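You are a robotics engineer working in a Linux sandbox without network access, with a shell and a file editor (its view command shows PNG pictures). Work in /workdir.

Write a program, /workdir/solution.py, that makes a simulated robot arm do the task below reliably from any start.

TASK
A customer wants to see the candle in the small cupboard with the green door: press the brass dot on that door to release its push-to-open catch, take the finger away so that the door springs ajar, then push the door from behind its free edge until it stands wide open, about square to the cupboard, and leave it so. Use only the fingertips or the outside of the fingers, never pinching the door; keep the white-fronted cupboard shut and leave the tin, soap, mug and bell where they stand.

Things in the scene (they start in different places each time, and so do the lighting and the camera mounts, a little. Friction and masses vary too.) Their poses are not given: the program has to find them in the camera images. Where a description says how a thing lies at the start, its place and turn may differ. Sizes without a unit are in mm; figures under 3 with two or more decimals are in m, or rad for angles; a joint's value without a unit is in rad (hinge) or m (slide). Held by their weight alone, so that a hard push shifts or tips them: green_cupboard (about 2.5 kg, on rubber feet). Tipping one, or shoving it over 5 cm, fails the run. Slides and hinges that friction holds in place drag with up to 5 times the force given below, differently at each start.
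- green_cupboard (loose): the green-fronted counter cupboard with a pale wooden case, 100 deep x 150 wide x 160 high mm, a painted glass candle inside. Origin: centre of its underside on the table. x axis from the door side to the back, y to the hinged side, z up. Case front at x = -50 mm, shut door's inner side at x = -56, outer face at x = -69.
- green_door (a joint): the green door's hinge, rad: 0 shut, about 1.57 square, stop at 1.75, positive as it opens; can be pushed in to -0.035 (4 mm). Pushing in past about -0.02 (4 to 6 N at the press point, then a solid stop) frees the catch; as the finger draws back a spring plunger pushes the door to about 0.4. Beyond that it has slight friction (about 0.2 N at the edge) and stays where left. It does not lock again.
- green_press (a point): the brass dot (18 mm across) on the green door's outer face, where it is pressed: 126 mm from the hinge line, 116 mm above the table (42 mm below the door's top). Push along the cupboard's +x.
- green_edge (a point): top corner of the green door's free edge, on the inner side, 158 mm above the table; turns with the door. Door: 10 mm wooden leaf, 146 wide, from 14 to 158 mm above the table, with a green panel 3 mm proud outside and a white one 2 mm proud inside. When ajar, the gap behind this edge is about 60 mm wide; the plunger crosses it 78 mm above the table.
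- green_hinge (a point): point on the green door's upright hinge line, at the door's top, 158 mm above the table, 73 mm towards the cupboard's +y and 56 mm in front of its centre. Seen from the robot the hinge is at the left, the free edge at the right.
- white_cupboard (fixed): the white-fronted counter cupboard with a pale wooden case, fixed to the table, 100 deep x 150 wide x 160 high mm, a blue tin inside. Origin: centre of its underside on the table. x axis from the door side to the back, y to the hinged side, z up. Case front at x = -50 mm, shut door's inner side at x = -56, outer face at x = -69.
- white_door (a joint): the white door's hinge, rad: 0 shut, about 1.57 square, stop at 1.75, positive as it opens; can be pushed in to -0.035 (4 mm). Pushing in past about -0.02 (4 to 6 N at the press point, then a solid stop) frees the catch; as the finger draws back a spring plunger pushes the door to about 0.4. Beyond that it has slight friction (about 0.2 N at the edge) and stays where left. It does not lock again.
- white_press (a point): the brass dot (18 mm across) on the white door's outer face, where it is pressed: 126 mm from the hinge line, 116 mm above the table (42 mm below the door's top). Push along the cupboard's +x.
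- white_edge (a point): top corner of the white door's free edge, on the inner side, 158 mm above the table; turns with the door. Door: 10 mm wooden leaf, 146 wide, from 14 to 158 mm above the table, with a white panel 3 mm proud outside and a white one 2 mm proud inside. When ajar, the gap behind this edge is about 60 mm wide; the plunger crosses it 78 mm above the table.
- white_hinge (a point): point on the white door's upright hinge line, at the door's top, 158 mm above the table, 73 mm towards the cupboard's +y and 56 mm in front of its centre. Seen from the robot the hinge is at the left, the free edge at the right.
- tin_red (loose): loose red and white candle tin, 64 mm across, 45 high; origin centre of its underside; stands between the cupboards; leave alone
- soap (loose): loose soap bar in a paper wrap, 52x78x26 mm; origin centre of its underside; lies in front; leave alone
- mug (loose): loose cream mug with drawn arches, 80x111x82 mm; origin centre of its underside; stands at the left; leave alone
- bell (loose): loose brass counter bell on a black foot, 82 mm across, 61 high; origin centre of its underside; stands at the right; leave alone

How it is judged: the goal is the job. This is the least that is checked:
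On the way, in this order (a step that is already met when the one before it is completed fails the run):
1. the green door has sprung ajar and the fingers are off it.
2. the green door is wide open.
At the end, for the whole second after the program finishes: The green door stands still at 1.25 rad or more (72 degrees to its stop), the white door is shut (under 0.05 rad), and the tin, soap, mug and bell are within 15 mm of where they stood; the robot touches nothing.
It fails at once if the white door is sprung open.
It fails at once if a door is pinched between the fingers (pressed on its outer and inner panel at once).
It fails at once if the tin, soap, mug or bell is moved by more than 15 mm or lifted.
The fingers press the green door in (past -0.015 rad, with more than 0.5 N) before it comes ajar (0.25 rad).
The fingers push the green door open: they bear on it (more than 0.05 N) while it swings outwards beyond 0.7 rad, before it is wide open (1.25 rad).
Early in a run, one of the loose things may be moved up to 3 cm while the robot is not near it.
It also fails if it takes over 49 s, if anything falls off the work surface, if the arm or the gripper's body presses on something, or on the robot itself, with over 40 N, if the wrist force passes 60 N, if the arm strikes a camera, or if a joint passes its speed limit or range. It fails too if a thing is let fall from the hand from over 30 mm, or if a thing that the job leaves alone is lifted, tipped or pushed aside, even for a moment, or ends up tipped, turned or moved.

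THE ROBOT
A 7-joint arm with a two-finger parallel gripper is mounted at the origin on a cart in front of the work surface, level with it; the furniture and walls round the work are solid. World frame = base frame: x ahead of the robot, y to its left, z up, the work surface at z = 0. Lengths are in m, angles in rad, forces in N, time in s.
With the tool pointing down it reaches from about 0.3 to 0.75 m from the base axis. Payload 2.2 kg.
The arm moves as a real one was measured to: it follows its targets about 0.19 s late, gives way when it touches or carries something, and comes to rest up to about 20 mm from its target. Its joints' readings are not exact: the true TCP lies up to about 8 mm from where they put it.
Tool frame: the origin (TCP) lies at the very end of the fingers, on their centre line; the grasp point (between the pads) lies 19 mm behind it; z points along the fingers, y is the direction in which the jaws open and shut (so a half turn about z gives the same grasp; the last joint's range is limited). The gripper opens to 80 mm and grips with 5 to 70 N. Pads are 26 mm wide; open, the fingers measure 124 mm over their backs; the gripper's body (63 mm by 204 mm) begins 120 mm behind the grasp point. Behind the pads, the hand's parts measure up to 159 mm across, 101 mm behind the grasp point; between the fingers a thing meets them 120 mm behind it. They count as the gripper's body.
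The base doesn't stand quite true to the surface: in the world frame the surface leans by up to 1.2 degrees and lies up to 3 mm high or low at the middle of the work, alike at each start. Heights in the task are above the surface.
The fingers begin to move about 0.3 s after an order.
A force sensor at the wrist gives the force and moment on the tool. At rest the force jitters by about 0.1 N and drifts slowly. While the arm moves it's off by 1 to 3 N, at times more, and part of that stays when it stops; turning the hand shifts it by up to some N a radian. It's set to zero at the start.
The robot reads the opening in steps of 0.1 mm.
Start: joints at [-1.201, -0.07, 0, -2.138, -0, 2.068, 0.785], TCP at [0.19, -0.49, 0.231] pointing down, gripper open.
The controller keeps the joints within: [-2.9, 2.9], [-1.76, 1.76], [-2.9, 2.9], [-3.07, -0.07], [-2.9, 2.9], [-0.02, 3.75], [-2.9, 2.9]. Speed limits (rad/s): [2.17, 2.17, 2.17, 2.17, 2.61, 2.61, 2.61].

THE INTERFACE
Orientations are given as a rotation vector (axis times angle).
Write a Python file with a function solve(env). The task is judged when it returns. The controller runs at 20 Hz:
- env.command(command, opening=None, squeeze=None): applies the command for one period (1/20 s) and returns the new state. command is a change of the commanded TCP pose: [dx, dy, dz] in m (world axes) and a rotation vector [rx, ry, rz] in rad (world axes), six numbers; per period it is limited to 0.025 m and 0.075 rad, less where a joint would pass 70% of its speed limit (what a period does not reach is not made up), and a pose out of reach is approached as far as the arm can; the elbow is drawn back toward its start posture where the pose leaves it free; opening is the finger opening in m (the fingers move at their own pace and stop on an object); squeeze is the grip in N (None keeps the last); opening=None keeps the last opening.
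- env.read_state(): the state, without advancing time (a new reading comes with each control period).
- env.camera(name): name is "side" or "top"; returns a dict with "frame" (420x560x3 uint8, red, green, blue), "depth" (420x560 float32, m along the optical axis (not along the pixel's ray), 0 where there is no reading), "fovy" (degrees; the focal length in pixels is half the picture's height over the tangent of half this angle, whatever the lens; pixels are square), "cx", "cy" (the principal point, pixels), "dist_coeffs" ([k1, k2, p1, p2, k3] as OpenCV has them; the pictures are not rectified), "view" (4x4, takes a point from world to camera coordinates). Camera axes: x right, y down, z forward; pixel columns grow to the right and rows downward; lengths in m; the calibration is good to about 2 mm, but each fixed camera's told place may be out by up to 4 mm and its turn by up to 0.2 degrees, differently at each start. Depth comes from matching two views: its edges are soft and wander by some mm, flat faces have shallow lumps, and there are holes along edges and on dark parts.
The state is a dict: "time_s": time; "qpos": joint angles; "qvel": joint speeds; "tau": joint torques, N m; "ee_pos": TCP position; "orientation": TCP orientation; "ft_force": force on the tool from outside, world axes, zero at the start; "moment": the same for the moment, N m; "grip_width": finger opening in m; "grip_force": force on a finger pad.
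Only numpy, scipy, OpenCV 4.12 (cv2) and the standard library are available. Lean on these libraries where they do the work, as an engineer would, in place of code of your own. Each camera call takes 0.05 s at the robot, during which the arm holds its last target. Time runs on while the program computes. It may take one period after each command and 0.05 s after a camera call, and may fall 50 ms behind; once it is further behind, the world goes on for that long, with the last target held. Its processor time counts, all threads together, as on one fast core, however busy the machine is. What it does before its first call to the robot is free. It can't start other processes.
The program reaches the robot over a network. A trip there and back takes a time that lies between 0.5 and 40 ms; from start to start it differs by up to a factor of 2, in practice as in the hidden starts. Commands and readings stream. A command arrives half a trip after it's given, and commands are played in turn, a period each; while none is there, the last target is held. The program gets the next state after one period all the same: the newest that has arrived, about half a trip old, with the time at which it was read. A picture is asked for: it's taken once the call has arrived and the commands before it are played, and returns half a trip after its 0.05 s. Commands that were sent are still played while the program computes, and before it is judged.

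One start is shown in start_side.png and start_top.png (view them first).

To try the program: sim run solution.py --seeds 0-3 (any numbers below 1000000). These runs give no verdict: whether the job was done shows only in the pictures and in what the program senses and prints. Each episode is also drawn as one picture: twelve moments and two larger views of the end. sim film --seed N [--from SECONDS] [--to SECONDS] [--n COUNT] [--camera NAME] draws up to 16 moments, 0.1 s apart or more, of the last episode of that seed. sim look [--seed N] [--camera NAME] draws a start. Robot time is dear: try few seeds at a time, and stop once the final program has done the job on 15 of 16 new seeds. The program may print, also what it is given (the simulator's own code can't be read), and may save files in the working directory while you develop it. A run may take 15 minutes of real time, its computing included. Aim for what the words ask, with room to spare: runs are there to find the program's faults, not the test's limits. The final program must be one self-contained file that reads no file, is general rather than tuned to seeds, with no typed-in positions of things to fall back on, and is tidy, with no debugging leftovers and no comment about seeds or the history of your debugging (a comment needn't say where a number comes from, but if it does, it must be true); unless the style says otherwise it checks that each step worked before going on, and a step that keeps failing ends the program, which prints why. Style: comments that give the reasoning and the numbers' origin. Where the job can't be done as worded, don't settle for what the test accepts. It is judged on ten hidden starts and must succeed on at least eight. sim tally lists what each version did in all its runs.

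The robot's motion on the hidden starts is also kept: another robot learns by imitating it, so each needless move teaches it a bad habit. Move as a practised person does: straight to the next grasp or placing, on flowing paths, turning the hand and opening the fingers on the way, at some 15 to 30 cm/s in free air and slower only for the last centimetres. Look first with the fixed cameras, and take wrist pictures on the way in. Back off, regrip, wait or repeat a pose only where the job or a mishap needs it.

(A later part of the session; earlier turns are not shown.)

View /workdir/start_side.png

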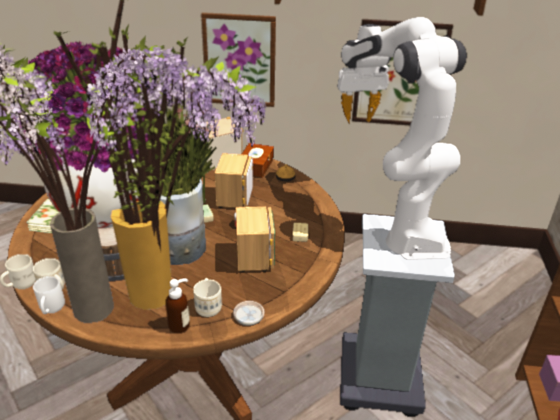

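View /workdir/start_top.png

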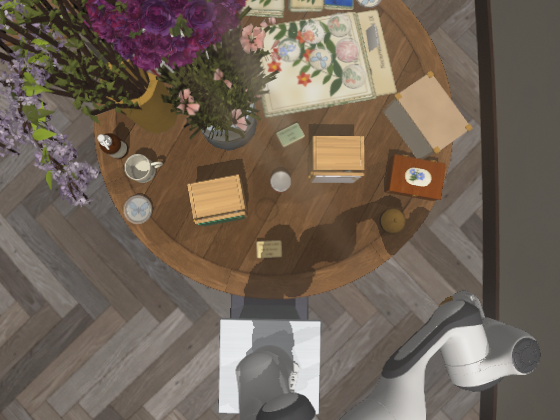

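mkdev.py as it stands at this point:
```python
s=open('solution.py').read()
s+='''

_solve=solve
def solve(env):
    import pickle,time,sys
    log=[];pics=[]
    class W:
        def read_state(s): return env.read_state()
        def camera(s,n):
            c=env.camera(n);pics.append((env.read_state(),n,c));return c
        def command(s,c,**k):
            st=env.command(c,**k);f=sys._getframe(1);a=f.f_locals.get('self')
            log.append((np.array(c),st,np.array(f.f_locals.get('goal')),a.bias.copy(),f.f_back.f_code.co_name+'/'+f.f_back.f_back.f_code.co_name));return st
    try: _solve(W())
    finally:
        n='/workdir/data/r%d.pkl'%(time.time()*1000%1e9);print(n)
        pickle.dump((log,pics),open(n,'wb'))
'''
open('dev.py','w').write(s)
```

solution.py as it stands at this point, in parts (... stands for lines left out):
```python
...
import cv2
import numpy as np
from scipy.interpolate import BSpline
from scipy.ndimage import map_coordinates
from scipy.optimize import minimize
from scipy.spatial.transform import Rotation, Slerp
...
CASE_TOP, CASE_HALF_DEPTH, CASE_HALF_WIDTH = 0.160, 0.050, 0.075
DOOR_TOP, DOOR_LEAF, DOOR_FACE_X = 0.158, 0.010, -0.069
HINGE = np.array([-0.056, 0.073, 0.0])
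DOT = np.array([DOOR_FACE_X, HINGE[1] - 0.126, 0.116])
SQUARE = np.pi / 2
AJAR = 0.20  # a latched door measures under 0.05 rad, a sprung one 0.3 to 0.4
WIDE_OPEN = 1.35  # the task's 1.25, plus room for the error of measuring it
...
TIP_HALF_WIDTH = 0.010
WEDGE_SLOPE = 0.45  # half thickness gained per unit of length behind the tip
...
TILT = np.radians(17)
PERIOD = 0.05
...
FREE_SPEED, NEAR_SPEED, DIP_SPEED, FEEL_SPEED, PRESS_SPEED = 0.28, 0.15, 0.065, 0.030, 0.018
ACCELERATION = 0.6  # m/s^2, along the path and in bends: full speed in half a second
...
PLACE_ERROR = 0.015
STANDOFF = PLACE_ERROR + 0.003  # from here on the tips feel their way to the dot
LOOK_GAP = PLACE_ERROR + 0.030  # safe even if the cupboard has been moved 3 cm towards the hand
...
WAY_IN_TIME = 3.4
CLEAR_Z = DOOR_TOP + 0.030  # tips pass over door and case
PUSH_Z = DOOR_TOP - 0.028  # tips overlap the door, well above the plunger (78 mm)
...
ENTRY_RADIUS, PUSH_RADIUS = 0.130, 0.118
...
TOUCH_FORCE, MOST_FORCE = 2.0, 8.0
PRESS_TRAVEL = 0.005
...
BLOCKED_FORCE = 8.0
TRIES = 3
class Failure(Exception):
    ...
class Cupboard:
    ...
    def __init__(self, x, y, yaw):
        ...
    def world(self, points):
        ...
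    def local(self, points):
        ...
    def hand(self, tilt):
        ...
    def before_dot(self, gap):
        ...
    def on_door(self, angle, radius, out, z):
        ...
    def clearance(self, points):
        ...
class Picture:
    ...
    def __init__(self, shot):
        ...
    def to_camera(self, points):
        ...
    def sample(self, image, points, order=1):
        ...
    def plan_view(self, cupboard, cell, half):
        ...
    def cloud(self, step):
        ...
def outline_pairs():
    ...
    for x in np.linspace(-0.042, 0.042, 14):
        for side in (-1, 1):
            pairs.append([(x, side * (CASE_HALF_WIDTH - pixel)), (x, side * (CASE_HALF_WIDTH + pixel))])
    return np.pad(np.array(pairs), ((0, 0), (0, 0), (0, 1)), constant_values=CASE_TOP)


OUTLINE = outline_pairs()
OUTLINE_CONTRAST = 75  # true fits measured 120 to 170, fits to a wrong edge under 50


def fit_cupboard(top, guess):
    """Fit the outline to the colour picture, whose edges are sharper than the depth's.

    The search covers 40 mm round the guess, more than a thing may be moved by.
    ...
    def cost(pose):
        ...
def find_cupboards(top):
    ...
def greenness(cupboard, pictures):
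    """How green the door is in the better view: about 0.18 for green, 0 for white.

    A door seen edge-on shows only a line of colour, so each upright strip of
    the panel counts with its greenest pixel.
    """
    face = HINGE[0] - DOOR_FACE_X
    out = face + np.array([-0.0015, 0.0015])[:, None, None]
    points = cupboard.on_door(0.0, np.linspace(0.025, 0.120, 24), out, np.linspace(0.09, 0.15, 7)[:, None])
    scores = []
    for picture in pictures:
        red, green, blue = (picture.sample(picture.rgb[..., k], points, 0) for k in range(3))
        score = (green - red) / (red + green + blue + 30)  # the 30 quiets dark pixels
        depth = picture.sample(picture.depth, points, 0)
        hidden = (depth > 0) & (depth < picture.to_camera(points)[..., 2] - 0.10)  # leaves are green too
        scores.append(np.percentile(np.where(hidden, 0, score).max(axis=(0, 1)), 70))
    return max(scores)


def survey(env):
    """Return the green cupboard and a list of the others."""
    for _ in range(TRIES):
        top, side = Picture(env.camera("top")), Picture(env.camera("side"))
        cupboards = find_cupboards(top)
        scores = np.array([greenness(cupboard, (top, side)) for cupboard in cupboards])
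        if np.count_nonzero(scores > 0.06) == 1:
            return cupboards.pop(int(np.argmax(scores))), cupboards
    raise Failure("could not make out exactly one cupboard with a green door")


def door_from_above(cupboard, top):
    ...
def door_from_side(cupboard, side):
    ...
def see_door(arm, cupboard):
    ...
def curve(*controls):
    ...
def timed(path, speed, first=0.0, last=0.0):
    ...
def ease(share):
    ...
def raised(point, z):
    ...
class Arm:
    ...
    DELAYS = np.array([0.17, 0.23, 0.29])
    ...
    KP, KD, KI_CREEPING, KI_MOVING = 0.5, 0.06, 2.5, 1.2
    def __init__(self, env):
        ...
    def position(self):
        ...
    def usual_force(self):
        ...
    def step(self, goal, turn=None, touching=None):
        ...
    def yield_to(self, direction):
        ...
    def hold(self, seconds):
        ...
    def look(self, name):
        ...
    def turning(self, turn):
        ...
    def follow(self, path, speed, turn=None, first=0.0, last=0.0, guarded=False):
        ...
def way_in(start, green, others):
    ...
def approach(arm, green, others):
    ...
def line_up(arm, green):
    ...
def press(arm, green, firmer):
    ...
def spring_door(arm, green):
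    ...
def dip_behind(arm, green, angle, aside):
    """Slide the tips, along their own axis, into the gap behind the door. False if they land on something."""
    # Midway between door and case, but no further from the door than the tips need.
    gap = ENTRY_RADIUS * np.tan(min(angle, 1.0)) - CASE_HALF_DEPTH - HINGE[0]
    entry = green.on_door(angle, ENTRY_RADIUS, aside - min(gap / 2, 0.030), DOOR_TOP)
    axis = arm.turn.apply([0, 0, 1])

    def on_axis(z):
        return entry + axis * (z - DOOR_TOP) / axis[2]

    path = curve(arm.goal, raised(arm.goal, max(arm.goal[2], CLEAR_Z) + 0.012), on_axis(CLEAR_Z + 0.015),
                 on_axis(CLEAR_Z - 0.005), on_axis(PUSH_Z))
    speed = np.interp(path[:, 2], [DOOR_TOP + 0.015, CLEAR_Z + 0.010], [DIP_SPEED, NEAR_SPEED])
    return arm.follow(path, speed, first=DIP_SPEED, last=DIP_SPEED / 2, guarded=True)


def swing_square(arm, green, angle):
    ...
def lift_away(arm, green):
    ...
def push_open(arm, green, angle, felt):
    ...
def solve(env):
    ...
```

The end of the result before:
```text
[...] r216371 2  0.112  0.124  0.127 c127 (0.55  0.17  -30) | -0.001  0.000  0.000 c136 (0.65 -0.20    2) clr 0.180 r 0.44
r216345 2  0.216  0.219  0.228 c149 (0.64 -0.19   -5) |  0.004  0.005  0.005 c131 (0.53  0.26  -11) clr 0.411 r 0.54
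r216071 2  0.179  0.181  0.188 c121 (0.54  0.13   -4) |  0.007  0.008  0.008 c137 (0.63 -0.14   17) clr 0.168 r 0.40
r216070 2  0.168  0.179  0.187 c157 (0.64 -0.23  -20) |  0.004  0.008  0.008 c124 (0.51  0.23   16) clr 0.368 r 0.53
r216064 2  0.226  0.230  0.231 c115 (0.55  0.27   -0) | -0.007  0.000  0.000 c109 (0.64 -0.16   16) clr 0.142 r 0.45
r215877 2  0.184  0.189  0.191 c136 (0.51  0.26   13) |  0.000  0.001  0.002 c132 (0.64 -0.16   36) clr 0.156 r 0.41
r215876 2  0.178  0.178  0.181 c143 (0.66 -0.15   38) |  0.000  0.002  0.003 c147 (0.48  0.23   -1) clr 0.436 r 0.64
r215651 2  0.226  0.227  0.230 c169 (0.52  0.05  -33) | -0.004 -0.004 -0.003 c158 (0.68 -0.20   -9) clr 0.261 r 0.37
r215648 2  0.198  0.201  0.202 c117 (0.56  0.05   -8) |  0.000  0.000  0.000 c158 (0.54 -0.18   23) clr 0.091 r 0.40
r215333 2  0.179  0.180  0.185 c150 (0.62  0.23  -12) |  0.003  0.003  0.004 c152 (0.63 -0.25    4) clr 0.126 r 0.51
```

```bash
cd /workdir; python3 - <<'E'
s=open('solution.py').read()
def rep(a,b):
    global s
    assert s.count(a)==1,(a,s.count(a));s=s.replace(a,b)
rep(", 70))",", 85))")
rep("scores > 0.06","scores > 0.04")
rep("about 0.18 for green, 0 for white","measured 0.09 to 0.24 for green, under 0.02 for white")
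rep("OUTLINE_CONTRAST = 75  # true fits measured 120 to 170, fits to a wrong edge under 50","OUTLINE_CONTRAST = 65  # true fits measured 90 to 170, fits to a wrong edge under 50")
rep('''    # Midway between door and case, but no further from the door than the tips need.
''','''    # Just past midway from door to case, as the arm falls 3 mm short here; in a wide
    # gap, no further from the door than the tips need.
''')
rep("min(gap / 2, 0.030)","min(0.55 * gap, 0.032)")
open('solution.py','w').write(s)
E
python3 mkdev.py; cp dev.py fault.py; cat >> fault.py <<'E'
_p,_d,_s=press,dip_behind,swing_square;N=[0,0,0]
def press(arm,green,firmer):
    global MOST_FORCE
    N[0]+=1;MOST_FORCE=0.5 if N[0]==1 else 8.0
    r=_p(arm,green,firmer);print('press',arm.state['time_s'],r);return r
def dip_behind(arm,green,angle,aside):
    N[1]+=1;r=_d(arm,green,angle,aside+(0.028 if N[1]==1 else 0));print('dip',arm.state['time_s'],angle,r);return r
def swing_square(arm,green,angle):
    global SQUARE
    N[2]+=1;SQUARE=1.0 if N[2]==1 else np.pi/2
    r=_s(arm,green,angle);print('swing',arm.state['time_s'],r);return r
E
sim run fault.py --seeds 3; python3 summ.py 1
```

```text
seed 3: ran (21.38 s, 0.06 s of it while the program computed)
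  peaks (forces smoothed over 0.04 s; joint_speed as a share of its limit): {'wrist_N': 10.63, 'joint_speed': 0.35}
  printed:
    press 5.2167 [ 0.49443742 -0.00284891  0.11271857]
    press 9.6083 [ 0.49431998 -0.00351727  0.11266117]
    The door is ajar at 0.34 rad.
    dip 11.675 0.34 False
    dip 14.2833 0.34 True
    swing 15.1333 True
    dip 17.85 0.99 True
    swing 18.7 True
    The door stands open at 1.53 rad.
    /workdir/data/r216567145.pkl
seed 3 drawn, picture: /workdir/pics/film_50_3.png
1 run
data/r216567145.pkl pose [578.  40.  -8.] moved 22 green [0.0, 0.20000000298023224] T 19.9 q4min -2.89 q7 1.19 white clr 92
   touch err [ 1.8 -0.5 -0.4] deepest [ 0.1 -0.1 -0.8] F 4.5 sway [2.4 1.4] feel 0.9s press 0.0s presses 2
   top[c136 d0.1/-0.001 a0.01] top[c136 d0.0/0.000 a0.01] top[c136 d0.0/0.000 a0.01] top[c136 d0.0/0.000 a0.01] top[c136 d0.0/0.000 a0.01] top[c136 d0.1/-0.001 a0.01] top[c116 d0.4/-0.002 a0.34] top[c116 d0.4/-0.002 a0.34] top[c115 d0.5/-0.004 a0.99] top[c115 d0.5/-0.003 a1.53]
   dip at [-81.3 -53.4 156.1] err [15.4 -3.8 -0.6] dF dip [3.8 3.1 8.1] swing [1.6 2.9 2.2] z [126.6 141.3]
```

View /workdir/pics/film_50_3.png

```bash
cd /workdir; cat solution.py
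```

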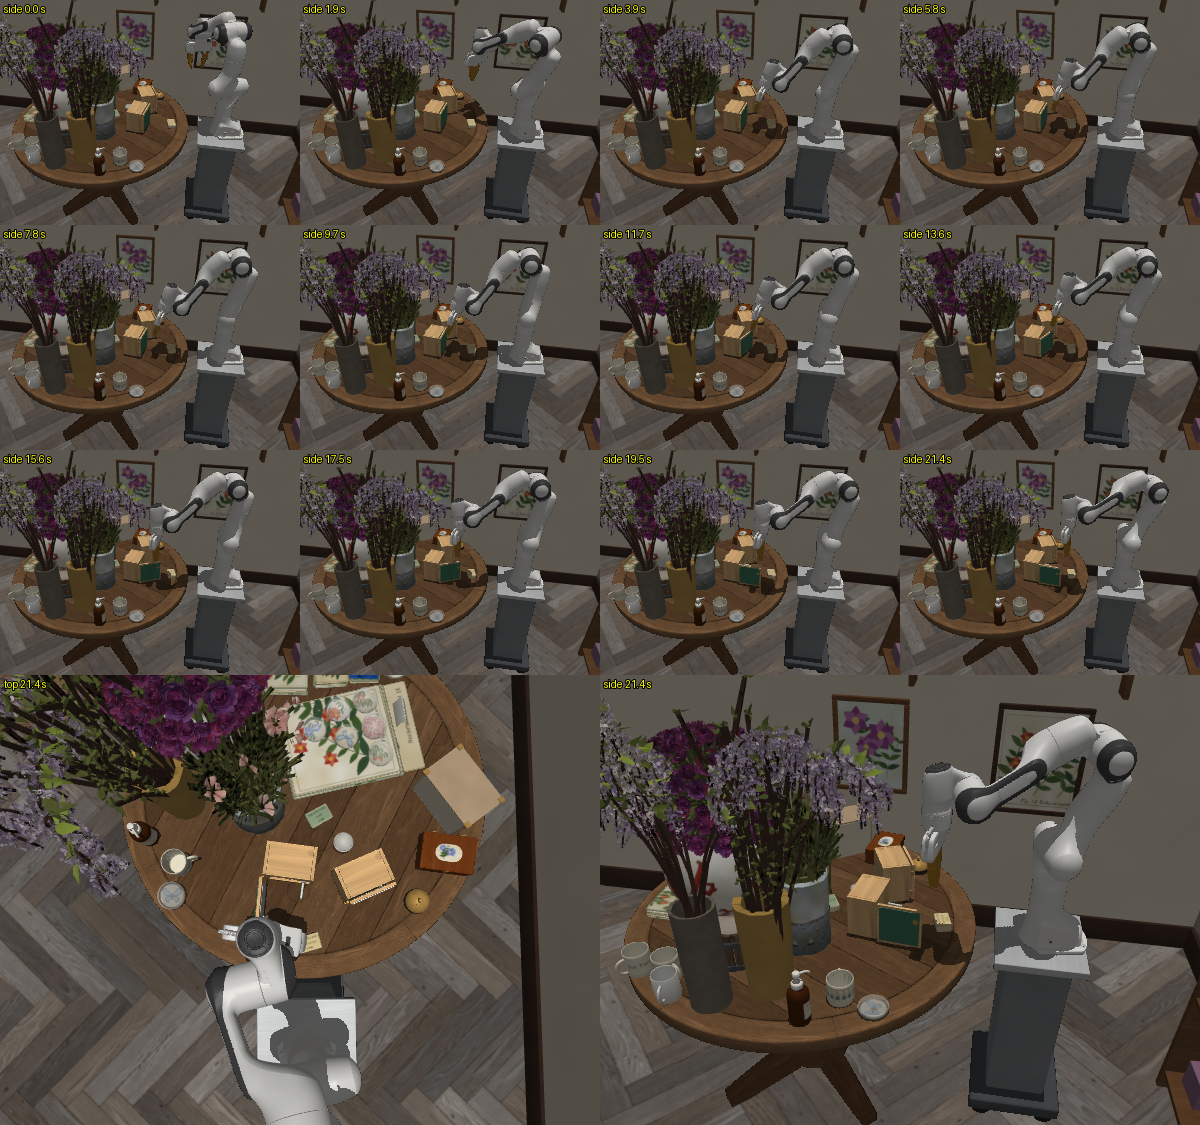

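```text
"""Open the green push-to-open cupboard door with the shut fingers.

1. Find both cupboards from above and tell them apart by their doors' colour.
2. Swing in, looking again on the way, and press the brass dot by feel.
3. Draw back and up, and see that the door has sprung ajar.
4. Dip over the door's top into the gap and swing the door square.
5. Lift away, and see that it stands open.

The fingers stay shut throughout, so they cannot pinch the door. Except for the
way in, the tips stay by the green cupboard and over 10 cm above the table,
which is higher than all the things that are to be left alone.
"""
import cv2
import numpy as np
from scipy.interpolate import BSpline
from scipy.ndimage import map_coordinates
from scipy.optimize import minimize
from scipy.spatial.transform import Rotation, Slerp

cv2.setNumThreads(1)  # all threads' time is counted, so more of them gain nothing

# The cupboard in its own frame, from the task (m, rad).
CASE_TOP, CASE_HALF_DEPTH, CASE_HALF_WIDTH = 0.160, 0.050, 0.075
DOOR_TOP, DOOR_LEAF, DOOR_FACE_X = 0.158, 0.010, -0.069
HINGE = np.array([-0.056, 0.073, 0.0])
DOT = np.array([DOOR_FACE_X, HINGE[1] - 0.126, 0.116])
SQUARE = np.pi / 2
AJAR = 0.20  # a latched door measures under 0.05 rad, a sprung one 0.3 to 0.4
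WIDE_OPEN = 1.35  # the task's 1.25, plus room for the error of measuring it

# The shut fingers make a wedge, measured in the camera pictures.
TIP_HALF_WIDTH = 0.010
WEDGE_SLOPE = 0.45  # half thickness gained per unit of length behind the tip
# Leaning the hand lets the tip reach the dot with the finger about 1 cm clear of
# the door's top. Much more would fold the elbow to its limit at a near cupboard.
TILT = np.radians(17)

PERIOD = 0.05
# Speeds, m/s: across the table, round the door, past its top edge, up to the dot, and into its stop.
FREE_SPEED, NEAR_SPEED, DIP_SPEED, FEEL_SPEED, PRESS_SPEED = 0.28, 0.15, 0.065, 0.030, 0.018
ACCELERATION = 0.6  # m/s^2, along the path and in bends: full speed in half a second

# Camera and arm together may misplace the door by about 15 mm.
PLACE_ERROR = 0.015
STANDOFF = PLACE_ERROR + 0.003  # from here on the tips feel their way to the dot
LOOK_GAP = PLACE_ERROR + 0.030  # safe even if the cupboard has been moved 3 cm towards the hand
# The cupboard may be moved early in a run (seen up to 3.6 s after setting off, even with
# the tips 1 cm away). A way in of this length puts the last look, 0.8 s later, past that.
WAY_IN_TIME = 3.4
CLEAR_Z = DOOR_TOP + 0.030  # tips pass over door and case
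PUSH_Z = DOOR_TOP - 0.028  # tips overlap the door, well above the plunger (78 mm)
# Distance from the hinge: enter far out, where the gap is widest, then work
# inwards so that the fingers cannot slip off the 146 mm door.
ENTRY_RADIUS, PUSH_RADIUS = 0.130, 0.118

# The catch gives at 4 to 6 N and the door meets its stop after 4 mm; the arm reads
# about 1 mm more than that. Pressing on would only move the cupboard: it would tip
# at about 10 N (25 N x 45 mm / 116 mm), and it can start to slide below 7 N.
TOUCH_FORCE, MOST_FORCE = 2.0, 8.0
PRESS_TRAVEL = 0.005
# Well above the sensor's 1 to 3 N error in motion plus the hinge's 1 N of drag.
BLOCKED_FORCE = 8.0
TRIES = 3


class Failure(Exception):
    """A step that cannot be completed; the message says why."""


# ---------------------------------------------------------------- geometry

class Cupboard:
    """A cupboard's pose on the table."""

    def __init__(self, x, y, yaw):
        self.origin, self.yaw = np.array([x, y, 0.0]), yaw
        c, s = np.cos(yaw), np.sin(yaw)
        self.axes = np.array([[c, -s, 0], [s, c, 0], [0, 0, 1]])
        self.inward = self.axes[:, 0]

    def world(self, points):
        return np.asarray(points) @ self.axes.T + self.origin

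    def local(self, points):
        return (np.asarray(points) - self.origin) @ self.axes

    def hand(self, tilt):
        """Hand pointing down, tips leaning towards the cupboard, jaws along its front."""
        return Rotation.from_euler("xyz", [np.pi, -tilt, self.yaw])

    def before_dot(self, gap):
        """The TCP position that puts the tip's leading corner `gap` in front of the dot."""
        corner = TIP_HALF_WIDTH * np.array([np.cos(TILT), 0, np.sin(TILT)])
        return self.world(DOT - corner - [gap, 0, 0])

    def on_door(self, angle, radius, out, z):
        """World points `radius` from the hinge and `out` in front of the door's inner side."""
        angle, radius, out, z = np.broadcast_arrays(angle, radius, out, z)
        c, s = np.cos(angle), np.sin(angle)
        return self.world(HINGE + np.stack([-radius * s - out * c, -radius * c + out * s, z], axis=-1))

    def clearance(self, points):
        """Least distance of the points from the box round case and shut door."""
        low = [DOOR_FACE_X, -CASE_HALF_WIDTH, 0]
        high = [CASE_HALF_DEPTH, CASE_HALF_WIDTH, CASE_TOP]
        points = self.local(points)
        return np.linalg.norm(points - np.clip(points, low, high), axis=1).min()


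# ---------------------------------------------------------------- seeing

class Picture:
    """One colour and depth picture, with its camera model."""

    def __init__(self, shot):
        self.rgb = shot["frame"].astype(np.float32)
        self.depth = shot["depth"]
        self.view = np.asarray(shot["view"], float)
        self.dist = np.asarray(shot["dist_coeffs"], float)
        focal = self.depth.shape[0] / 2 / np.tan(np.radians(shot["fovy"]) / 2)
        self.K = np.array([[focal, 0, shot["cx"]], [0, focal, shot["cy"]], [0, 0, 1]])
        # High on pale, yellowish wood; lower on the table, in shadow and on both panels.
        self.wood = self.rgb[..., 0] + self.rgb[..., 1] - self.rgb[..., 2]

    def to_camera(self, points):
        return points @ self.view[:3, :3].T + self.view[:3, 3]

    def sample(self, image, points, order=1):
        """The image's values where the world points appear."""
        zero = np.zeros(3)
        pixels, _ = cv2.projectPoints(self.to_camera(points.reshape(-1, 3)), zero, zero, self.K, self.dist)
        values = map_coordinates(image, pixels[:, 0].T[::-1], order=order, mode="nearest")
        return values.reshape(points.shape[:-1])

    def plan_view(self, cupboard, cell, half):
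        """The wood image on the plane of the cupboard's top; columns along its x, rows along its y."""
        corner = cupboard.world([-half * cell, -half * cell, CASE_TOP])
        to_ray = np.c_[self.view[:3, :3] @ cupboard.axes[:, :2] * cell, self.to_camera(corner)]
        maps = cv2.initUndistortRectifyMap(self.K, self.dist, np.linalg.inv(to_ray), np.eye(3),
                                           (2 * half + 1, 2 * half + 1), cv2.CV_32FC1)
        return cv2.remap(self.wood, *maps, cv2.INTER_LINEAR)

    def cloud(self, step):
        """World points of every step-th pixel that has a depth."""
        v, u = np.array(np.nonzero(self.depth[::step, ::step] > 0)) * step
        rays = cv2.undistortPoints(np.c_[u, v].astype(float)[:, None], self.K, self.dist)[:, 0]
        points = np.c_[rays, np.ones(len(rays))] * self.depth[v, u][:, None]
        return (points - self.view[:3, 3]) @ self.view[:3, :3]


def outline_pairs():
    """Pairs of (pale, dark) points across the edges of a cupboard's top and its door gap."""
    pixel = 0.003  # the top camera's pixel at this height
    pairs = []
    for y in np.linspace(-0.065, 0.065, 20):
        gap = (-CASE_HALF_DEPTH - pixel, y)
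        pairs.append([(CASE_HALF_DEPTH - pixel, y), (CASE_HALF_DEPTH + pixel, y)])
        pairs.append([(-CASE_HALF_DEPTH + pixel, y), gap])
        pairs.append([(HINGE[0] - DOOR_LEAF / 2, y), gap])
    for x in np.linspace(-0.042, 0.042, 14):
        for side in (-1, 1):
            pairs.append([(x, side * (CASE_HALF_WIDTH - pixel)), (x, side * (CASE_HALF_WIDTH + pixel))])
    return np.pad(np.array(pairs), ((0, 0), (0, 0), (0, 1)), constant_values=CASE_TOP)


OUTLINE = outline_pairs()
OUTLINE_CONTRAST = 65  # true fits measured 90 to 170, fits to a wrong edge under 50


def fit_cupboard(top, guess):
    """Fit the outline to the colour picture, whose edges are sharper than the depth's.

    The search covers 40 mm round the guess, more than a thing may be moved by.
    Returns None if no outline is found there.
    """
    cell, half, reach = 0.002, 40, 20
    template = np.zeros((2 * half + 1, 2 * half + 1), np.float32)
    index = np.round(OUTLINE[..., :2] / cell).astype(int) + half
    np.add.at(template, (index[..., 1], index[..., 0]), [1.0, -1.0])
    trials = []
    for yaw in guess.yaw + np.linspace(-0.24, 0.24, 13):
        turned = Cupboard(*guess.origin[:2], yaw)
        match = cv2.matchTemplate(top.plan_view(turned, cell, half + reach), template, cv2.TM_CCORR)
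        _, score, _, (i, j) = cv2.minMaxLoc(match)
        trials.append((score, *turned.world([(i - reach) * cell, (j - reach) * cell, 0])[:2], yaw))
    start = np.array(max(trials)[1:])

    def cost(pose):
        pale, dark = top.sample(top.wood, Cupboard(*pose).world(OUTLINE)).T
        return np.mean(dark - pale)

    simplex = start + np.vstack([np.zeros(3), np.diag([cell, cell, 0.02])])
    best = minimize(cost, start, method="Nelder-Mead", options=dict(initial_simplex=simplex, maxfev=40))
    return Cupboard(*best.x) if -best.fun > OUTLINE_CONTRAST else None


def find_cupboards(top):
    """All flat tops within reach that have a cupboard's height, size and outline."""
    points = top.cloud(2)
    points = points[(abs(points[:, 2] - CASE_TOP) < 0.025) & (np.hypot(points[:, 0], points[:, 1]) < 0.95)]
    if len(points) == 0:
        return []
    # A 4 mm grid, closed over the depth's holes and then cleared of specks and stems.
    index = ((points[:, :2] - points[:, :2].min(axis=0)) / 0.004).astype(int) + 3
    grid = np.zeros(index.max(axis=0) + 4, np.uint8)
    grid[tuple(index.T)] = 1
    grid = cv2.morphologyEx(grid, cv2.MORPH_CLOSE, np.ones((3, 3), np.uint8))
    grid = cv2.morphologyEx(grid, cv2.MORPH_OPEN, np.ones((5, 5), np.uint8))
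    count, labels = cv2.connectedComponents(grid)
    found = []
    for label in range(1, count):
        patch = points[labels[tuple(index.T)] == label, :2].astype(np.float32)
        if len(patch) < 100:
            continue
        centre, (depth, width), degrees = cv2.minAreaRect(patch)
        if depth > width:
            depth, width, degrees = width, depth, degrees + 90
        # 100 x 150 mm, or 119 deep where the door's top shows too; the door faces the robot.
        if 0.075 < depth < 0.140 and 0.120 < width < 0.180:
            found.append(fit_cupboard(top, Cupboard(*centre, np.radians((degrees + 90) % 180 - 90))))
    return [cupboard for cupboard in found if cupboard]


def greenness(cupboard, pictures):
    """How green the door is in the better view: measured 0.09 to 0.24 for green, under 0.02 for white.

    A door seen edge-on shows only a line of colour, so each upright strip of
    the panel counts with its greenest pixel.
    """
    face = HINGE[0] - DOOR_FACE_X
    out = face + np.array([-0.0015, 0.0015])[:, None, None]
    points = cupboard.on_door(0.0, np.linspace(0.025, 0.120, 24), out, np.linspace(0.09, 0.15, 7)[:, None])
    scores = []
    for picture in pictures:
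        red, green, blue = (picture.sample(picture.rgb[..., k], points, 0) for k in range(3))
        score = (green - red) / (red + green + blue + 30)  # the 30 quiets dark pixels
        depth = picture.sample(picture.depth, points, 0)
        hidden = (depth > 0) & (depth < picture.to_camera(points)[..., 2] - 0.10)  # leaves are green too
        scores.append(np.percentile(np.where(hidden, 0, score).max(axis=(0, 1)), 85))
    return max(scores)


def survey(env):
    """Return the green cupboard and a list of the others."""
    for _ in range(TRIES):
        top, side = Picture(env.camera("top")), Picture(env.camera("side"))
        cupboards = find_cupboards(top)
        scores = np.array([greenness(cupboard, (top, side)) for cupboard in cupboards])
        if np.count_nonzero(scores > 0.04) == 1:
            return cupboards.pop(int(np.argmax(scores))), cupboards
    raise Failure("could not make out exactly one cupboard with a green door")


def door_from_above(cupboard, top):
    """The angle at which the door's top edge shows as a pale line, or None if too little of it does."""
    angles = np.arange(-0.04, 1.80, 0.02)
    out = DOOR_LEAF / 2 + np.array([0, -0.009, 0.009])  # on the leaf and just off either side
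    points = cupboard.on_door(angles[:, None, None], np.linspace(0.04, 0.14, 16)[:, None], out, DOOR_TOP)
    wood = top.sample(top.wood, points)
    ridge = np.clip(wood[..., 0] - wood[..., 1:].max(axis=-1), 0, 100).mean(axis=1)  # 100 if all of it shows
    return np.mean(angles[ridge >= 0.9 * ridge.max()]) if ridge.max() > 30 else None


def door_from_side(cupboard, side):
    """The door's angle from depth points above the plunger and below the hand, or None if there are few."""
    x, y, z = (cupboard.local(side.cloud(2)) - HINGE).T
    radius = np.hypot(x, y)
    angles = np.arctan2(-x, -y) - DOOR_LEAF / np.maximum(radius, DOOR_LEAF)  # the outer face is what shows
    angles = angles[(0.09 < z) & (z < 0.15) & (0.07 < radius) & (radius < 0.15) & (-0.1 < angles) & (angles < 1.8)]
    return np.median(angles) if len(angles) > 20 else None


def see_door(arm, cupboard):
    """The cupboard's pose, which a push may have shifted, and its door's angle.

    The view from above is the more exact; the side view serves if the arm hides the door.
    """
    for _ in range(TRIES):
        top = arm.look("top")
        cupboard = fit_cupboard(top, cupboard) or cupboard
        angle = door_from_above(cupboard, top)
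        if angle is None:
            angle = door_from_side(cupboard, arm.look("side"))
        if angle is not None:
            return cupboard, angle
    raise Failure("neither camera shows where the green door stands")


# ---------------------------------------------------------------- moving

def curve(*controls):
    """A smooth path from the first point to the last that rounds off the others."""
    degree = min(3, len(controls) - 1)
    knots = np.r_[np.zeros(degree), np.linspace(0, 1, len(controls) - degree + 1), np.ones(degree)]
    return BSpline(knots, np.array(controls), degree)(np.linspace(0, 1, 400))


def timed(path, speed, first=0.0, last=0.0):
    """One point of the path per period, and the share of its length done at each.

    The speed (one figure, or one per point) is lowered for bends and ramps
    from the `first` speed and to the `last`.
    """
    s = np.r_[0, np.cumsum(np.linalg.norm(np.diff(path, axis=0), axis=1))]
    bend = np.linalg.norm(np.gradient(np.gradient(path, s, axis=0), s, axis=0), axis=1)
    squared = np.minimum(np.square(speed), ACCELERATION / np.maximum(bend, 1e-6))
    squared[[0, -1]] = first ** 2, last ** 2
    ramp = 2 * ACCELERATION * s
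    squared = np.minimum.accumulate(squared - ramp) + ramp
    squared = np.minimum.accumulate((squared + ramp)[::-1])[::-1] - ramp
    v = np.sqrt(np.maximum(squared, 0))
    t = np.r_[0, np.cumsum(2 * np.diff(s) / (v[1:] + v[:-1]))]
    ticks = np.linspace(0, t[-1], int(np.ceil(t[-1] / PERIOD)) + 1)[1:]
    return np.column_stack([np.interp(ticks, t, column) for column in path.T]), np.interp(ticks, t, s) / s[-1]


def ease(share):
    share = np.clip(share, 0, 1)
    return share * share * (3 - 2 * share)


def raised(point, z):
    return np.r_[point[:2], z]


class Arm:
    """Leads the TCP along goals, making up for the 10 to 20 mm that joint friction keeps it from its target."""

    # The arm is compared with where the goals were this long ago: its 0.19 s of
    # lag plus the trip and the period, spread a little because it rounds off corners.
    DELAYS = np.array([0.17, 0.23, 0.29])
    # PID gains; with half as much again of P and D the outstretched arm starts to sway.
    # The integral is quick when creeping, and slow at speed, where it would overshoot.
    KP, KD, KI_CREEPING, KI_MOVING = 0.5, 0.06, 2.5, 1.2

    def __init__(self, env):
        self.env = env
        self.state = env.read_state()
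        self.goal, self.target = self.position, self.position
        self.turn = Rotation.from_rotvec(self.state["orientation"])
        self.bias, self.error = np.zeros(3), np.zeros(3)
        self.trail = [(self.state["time_s"], *self.goal)]
        self.forces = [np.array(self.state["ft_force"])]

    @property
    def position(self):
        return np.array(self.state["ee_pos"])

    def usual_force(self):
        """The reading just before now. The sensor's offset shifts with motion, so contact is a change from it."""
        return np.median(self.forces[-13:-3] or self.forces, axis=0)

    def step(self, goal, turn=None, touching=None):
        """One period. Along `touching`, a unit vector, the arm is allowed to be held back."""
        turn = self.turn if turn is None else turn
        times, *past = np.array(self.trail[-12:]).T
        due = [np.interp(self.state["time_s"] - self.DELAYS, times, column).mean() for column in past]
        error = due - self.position
        if touching is not None:
            error -= touching * (error @ touching)
            self.error -= touching * (self.error @ touching)
        speed = np.linalg.norm(goal - self.goal) / PERIOD
        ki = np.interp(speed, [FEEL_SPEED, DIP_SPEED], [self.KI_CREEPING, self.KI_MOVING])
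        self.bias = np.clip(self.bias + ki * PERIOD * error, -0.025, 0.025)
        correction = self.bias + self.KP * error + self.KD * (error - self.error) / PERIOD
        self.error = error
        move = goal + correction - self.target
        move *= 0.024 / max(np.linalg.norm(move), 0.024)  # within the controller's limit, so none is lost
        self.state = self.env.command(np.r_[move, (turn * self.turn.inv()).as_rotvec()], opening=0.0, squeeze=20)
        self.goal, self.target, self.turn = np.array(goal), self.target + move, turn
        self.trail.append((self.state["time_s"], *goal))
        self.forces.append(np.array(self.state["ft_force"]))

    def yield_to(self, direction):
        """Give up the part of the goal that a contact along `direction` has kept the arm from."""
        self.goal = self.goal + direction * ((self.position - self.goal) @ direction)
        self.trail = [(self.state["time_s"], *self.goal)]

    def hold(self, seconds):
        for _ in range(round(seconds / PERIOD)):
            self.step(self.goal)

    def look(self, name):
        picture = Picture(self.env.camera(name))
        self.state = self.env.read_state()
        self.trail.append((self.state["time_s"], *self.goal))
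        return picture

    def turning(self, turn):
        return Slerp([0, 1], Rotation.concatenate([self.turn, turn]))

    def follow(self, path, speed, turn=None, first=0.0, last=0.0, guarded=False):
        """Follow a path, turning the hand on the way. If guarded, stop and return False when blocked."""
        turning = self.turning(self.turn if turn is None else turn)
        zero = self.usual_force()
        for point, share in zip(*timed(path, speed, first, last)):
            self.step(point, turning(ease(share)))
            push = self.forces[-1] - zero
            if guarded and np.linalg.norm(push) > BLOCKED_FORCE:
                self.yield_to(push / np.linalg.norm(push))
                return False
        return True


# ---------------------------------------------------------------- the job

def way_in(start, green, others):
    """A path round the robot's base, above the cupboards, and down in front of the dot."""
    over = raised(green.before_dot(LOOK_GAP + 0.025), max(start[2], CLEAR_Z))
    middle = (start + over) / 2
    middle[:2] *= (np.hypot(*start[:2]) + np.hypot(*over[:2])) / 2 / np.hypot(*middle[:2])
    # Come down along as wide a bend as the other cupboard leaves room for.
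    for share in (0.6, 0.4, 0.2, 0.05):
        lead = over + share * (middle - over)
        path = curve(start, middle, lead, over, green.before_dot(LOOK_GAP + 0.020), green.before_dot(LOOK_GAP))
        if all(other.clearance(path) > 0.045 for other in others):  # the fingers' half thickness, and as much again
            break
    return path


def approach(arm, green, others):
    """Bring the tips down in front of the dot. Returns the cupboard's pose as last seen.

    The cupboard may be moved while the hand is on its way, so the camera is asked
    twice more: in time to steer without a detour, and when the hand is close by.
    Should the arm hide the cupboard then, the pose from the look before stands.
    """
    path = way_in(arm.goal, green, others)
    slowing = np.interp(np.linalg.norm(path - path[-1], axis=1), [0, 0.10], [DIP_SPEED, FREE_SPEED])
    for speed in np.linspace(FREE_SPEED, NEAR_SPEED, 14):  # a short way is taken at an easier pace
        points, shares = timed(path, np.minimum(speed, slowing), last=DIP_SPEED)
        if len(points) * PERIOD >= WAY_IN_TIME:
            break
    split = int(np.argmax(np.linalg.norm(points - points[-1], axis=1) < 0.10))
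    turning = arm.turning(green.hand(TILT))
    for point, share in zip(points[:split], shares):
        arm.step(point, turning(ease(share / 0.95)))
    green = fit_cupboard(arm.look("top"), green) or green
    shift = green.before_dot(LOOK_GAP) - points[-1]
    turning = arm.turning(green.hand(TILT))
    for point, share in zip(points[split:], np.linspace(0, 1, len(points) - split + 1)[1:]):
        arm.step(point + ease(share) * shift, turning(share))
    return fit_cupboard(arm.look("top"), green) or green


def line_up(arm, green):
    """Join the dot's axis and slow down along it. Returns the cupboard, once a last look finds it unmoved."""
    first = DIP_SPEED
    for _ in range(TRIES):
        end = green.before_dot(STANDOFF)
        room = max((end - arm.goal) @ green.inward, 0.010)
        path = curve(arm.goal, end - 0.7 * room * green.inward, end)
        speed = np.interp(np.linalg.norm(path - end, axis=1), [0, 0.025, 0.075], [FEEL_SPEED, DIP_SPEED, NEAR_SPEED])
        arm.follow(path, speed, green.hand(TILT), first=first, last=FEEL_SPEED)
        seen = fit_cupboard(arm.look("top"), green) or green
        if np.linalg.norm(seen.before_dot(STANDOFF) - end) < 0.005:  # well within the dot's 9 mm radius
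            return green
        green, first = seen, 0.0
    raise Failure("the green cupboard does not stay in one place")


def press(arm, green, firmer):
    """Press the dot to the door's stop; each step of `firmer` allows a little more.

    Returns the TCP's position on first touching the door, or None if it met nothing.
    """
    face, inward = green.before_dot(0), green.inward
    touch, zero, speed = None, arm.usual_force(), FEEL_SPEED
    # The arm trails its goal by 10 mm when free, and by up to 30 mm more under the catch's force.
    while (arm.goal - face) @ inward < PLACE_ERROR + (0.010 if touch is None else 0.040):
        arm.step(arm.goal + inward * speed * PERIOD, touching=None if touch is None else inward)
        force = (zero - arm.forces[-1]) @ inward
        if force < TOUCH_FORCE / 2:
            touch = None  # a blip of the sensor, or a bounce
        elif touch is None and force > TOUCH_FORCE:
            touch = arm.position
        if touch is None:
            zero, speed = arm.usual_force(), FEEL_SPEED
            continue
        travel = (arm.position - touch) @ inward
        if travel > PRESS_TRAVEL + 0.002 * firmer or force > MOST_FORCE + 0.75 * firmer:
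            break
        if travel > 0.001:  # the arm's give is taken up and the door yields
            speed = PRESS_SPEED
    return touch


def spring_door(arm, green):
    """Press and let go until the door is ajar.

    Returns the cupboard, the door's angle, and how far beyond its seen place the door was felt.
    """
    for attempt in range(TRIES):
        green = line_up(arm, green)
        touch = press(arm, green, firmer=attempt)
        # The door follows the tips by up to 55 mm (from its stop to 0.4 rad); go back
        # a little further, and curve up to where the hand can pass over it.
        arm.yield_to(green.inward)
        back = arm.goal - 0.068 * green.inward
        arm.follow(curve(arm.goal, back, raised(back, CLEAR_Z)), NEAR_SPEED, first=DIP_SPEED, last=DIP_SPEED)
        green, angle = see_door(arm, green)
        if angle < AJAR:
            arm.hold(0.5)  # a stiff hinge may still be on its way
            green, angle = see_door(arm, green)
        if angle >= AJAR:
            felt = 0.0 if touch is None else (touch - green.before_dot(0)) @ green.inward
            return green, angle, np.clip(felt, -PLACE_ERROR, PLACE_ERROR)
    raise Failure(f"the door did not spring ajar after {TRIES} presses (it stands at {angle:.2f} rad)")


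def dip_behind(arm, green, angle, aside):
    """Slide the tips, along their own axis, into the gap behind the door. False if they land on something."""
    # Just past midway from door to case, as the arm falls 3 mm short here; in a wide
    # gap, no further from the door than the tips need.
    gap = ENTRY_RADIUS * np.tan(min(angle, 1.0)) - CASE_HALF_DEPTH - HINGE[0]
    entry = green.on_door(angle, ENTRY_RADIUS, aside - min(0.55 * gap, 0.032), DOOR_TOP)
    axis = arm.turn.apply([0, 0, 1])

    def on_axis(z):
        return entry + axis * (z - DOOR_TOP) / axis[2]

    path = curve(arm.goal, raised(arm.goal, max(arm.goal[2], CLEAR_Z) + 0.012), on_axis(CLEAR_Z + 0.015),
                 on_axis(CLEAR_Z - 0.005), on_axis(PUSH_Z))
    speed = np.interp(path[:, 2], [DOOR_TOP + 0.015, CLEAR_Z + 0.010], [DIP_SPEED, NEAR_SPEED])
    return arm.follow(path, speed, first=DIP_SPEED, last=DIP_SPEED / 2, guarded=True)


def swing_square(arm, green, angle):
    """Carry the door round its hinge with the outside of the fingers, righting the hand on the way."""
    wedge = WEDGE_SLOPE * (DOOR_TOP - PUSH_Z) + 0.002  # half thickness at the door's top, tip included
    share = np.linspace(0, 1, 200)
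    radius = ENTRY_RADIUS + share * (PUSH_RADIUS - ENTRY_RADIUS)
    path = green.on_door(angle + share * (SQUARE - angle), radius, -wedge, PUSH_Z)
    path += (1 - share)[:, None] * (arm.goal - path[0])
    return arm.follow(path, NEAR_SPEED, green.hand(0), first=DIP_SPEED / 2, guarded=True)


def lift_away(arm, green):
    """Ease off the door and rise clear of it, a little towards the robot so that the top camera sees it."""
    spoke = arm.goal - green.world(HINGE)
    off = np.array([-spoke[1], spoke[0], 0]) / np.hypot(*spoke[:2])  # the way the door would shut
    beside = arm.goal + 0.012 * off
    end = raised(beside, CLEAR_Z + 0.035)
    reach = np.hypot(*end[:2])
    end[:2] *= 1 - np.clip(reach - 0.34, 0, 0.05) / reach  # the arm reaches in to about 0.3 m
    arm.follow(curve(arm.goal, beside + [0, 0, 0.012], raised(beside, CLEAR_Z), end), NEAR_SPEED)
    arm.hold(0.2)  # the arm's lag


def push_open(arm, green, angle, felt):
    """Push the ajar door open until it is seen to stand wide. Returns its angle."""
    for aside in (0.0, 0.008, -0.008):  # should the tips land on an edge, try to either side
        # The touch on the dot has shown where the cupboard is by the arm's own reckoning.
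        by_feel = Cupboard(*(green.origin + felt * green.inward)[:2], green.yaw)
        entered = dip_behind(arm, by_feel, angle, aside)
        blocked = entered and not swing_square(arm, by_feel, angle)
        lift_away(arm, by_feel)
        green, angle = see_door(arm, green)
        if angle >= WIDE_OPEN:
            return angle
        if blocked:  # pushing again could only shove whatever is in the way
            raise Failure(f"something blocks the door at {angle:.2f} rad")
        if angle < AJAR:
            raise Failure(f"the door was knocked back to {angle:.2f} rad, which leaves no gap for the fingers")
    raise Failure(f"the door stands at only {angle:.2f} rad after {TRIES} tries to push it open")


def solve(env):
    try:
        green, others = survey(env)
        arm = Arm(env)
        green = approach(arm, green, others)
        green, angle, felt = spring_door(arm, green)
        print(f"The door is ajar at {angle:.2f} rad.")
        angle = push_open(arm, green, angle, felt)
        print(f"The door stands open at {angle:.2f} rad.")
    except Failure as failure:
        print(f"Stopped: {failure}.")
```

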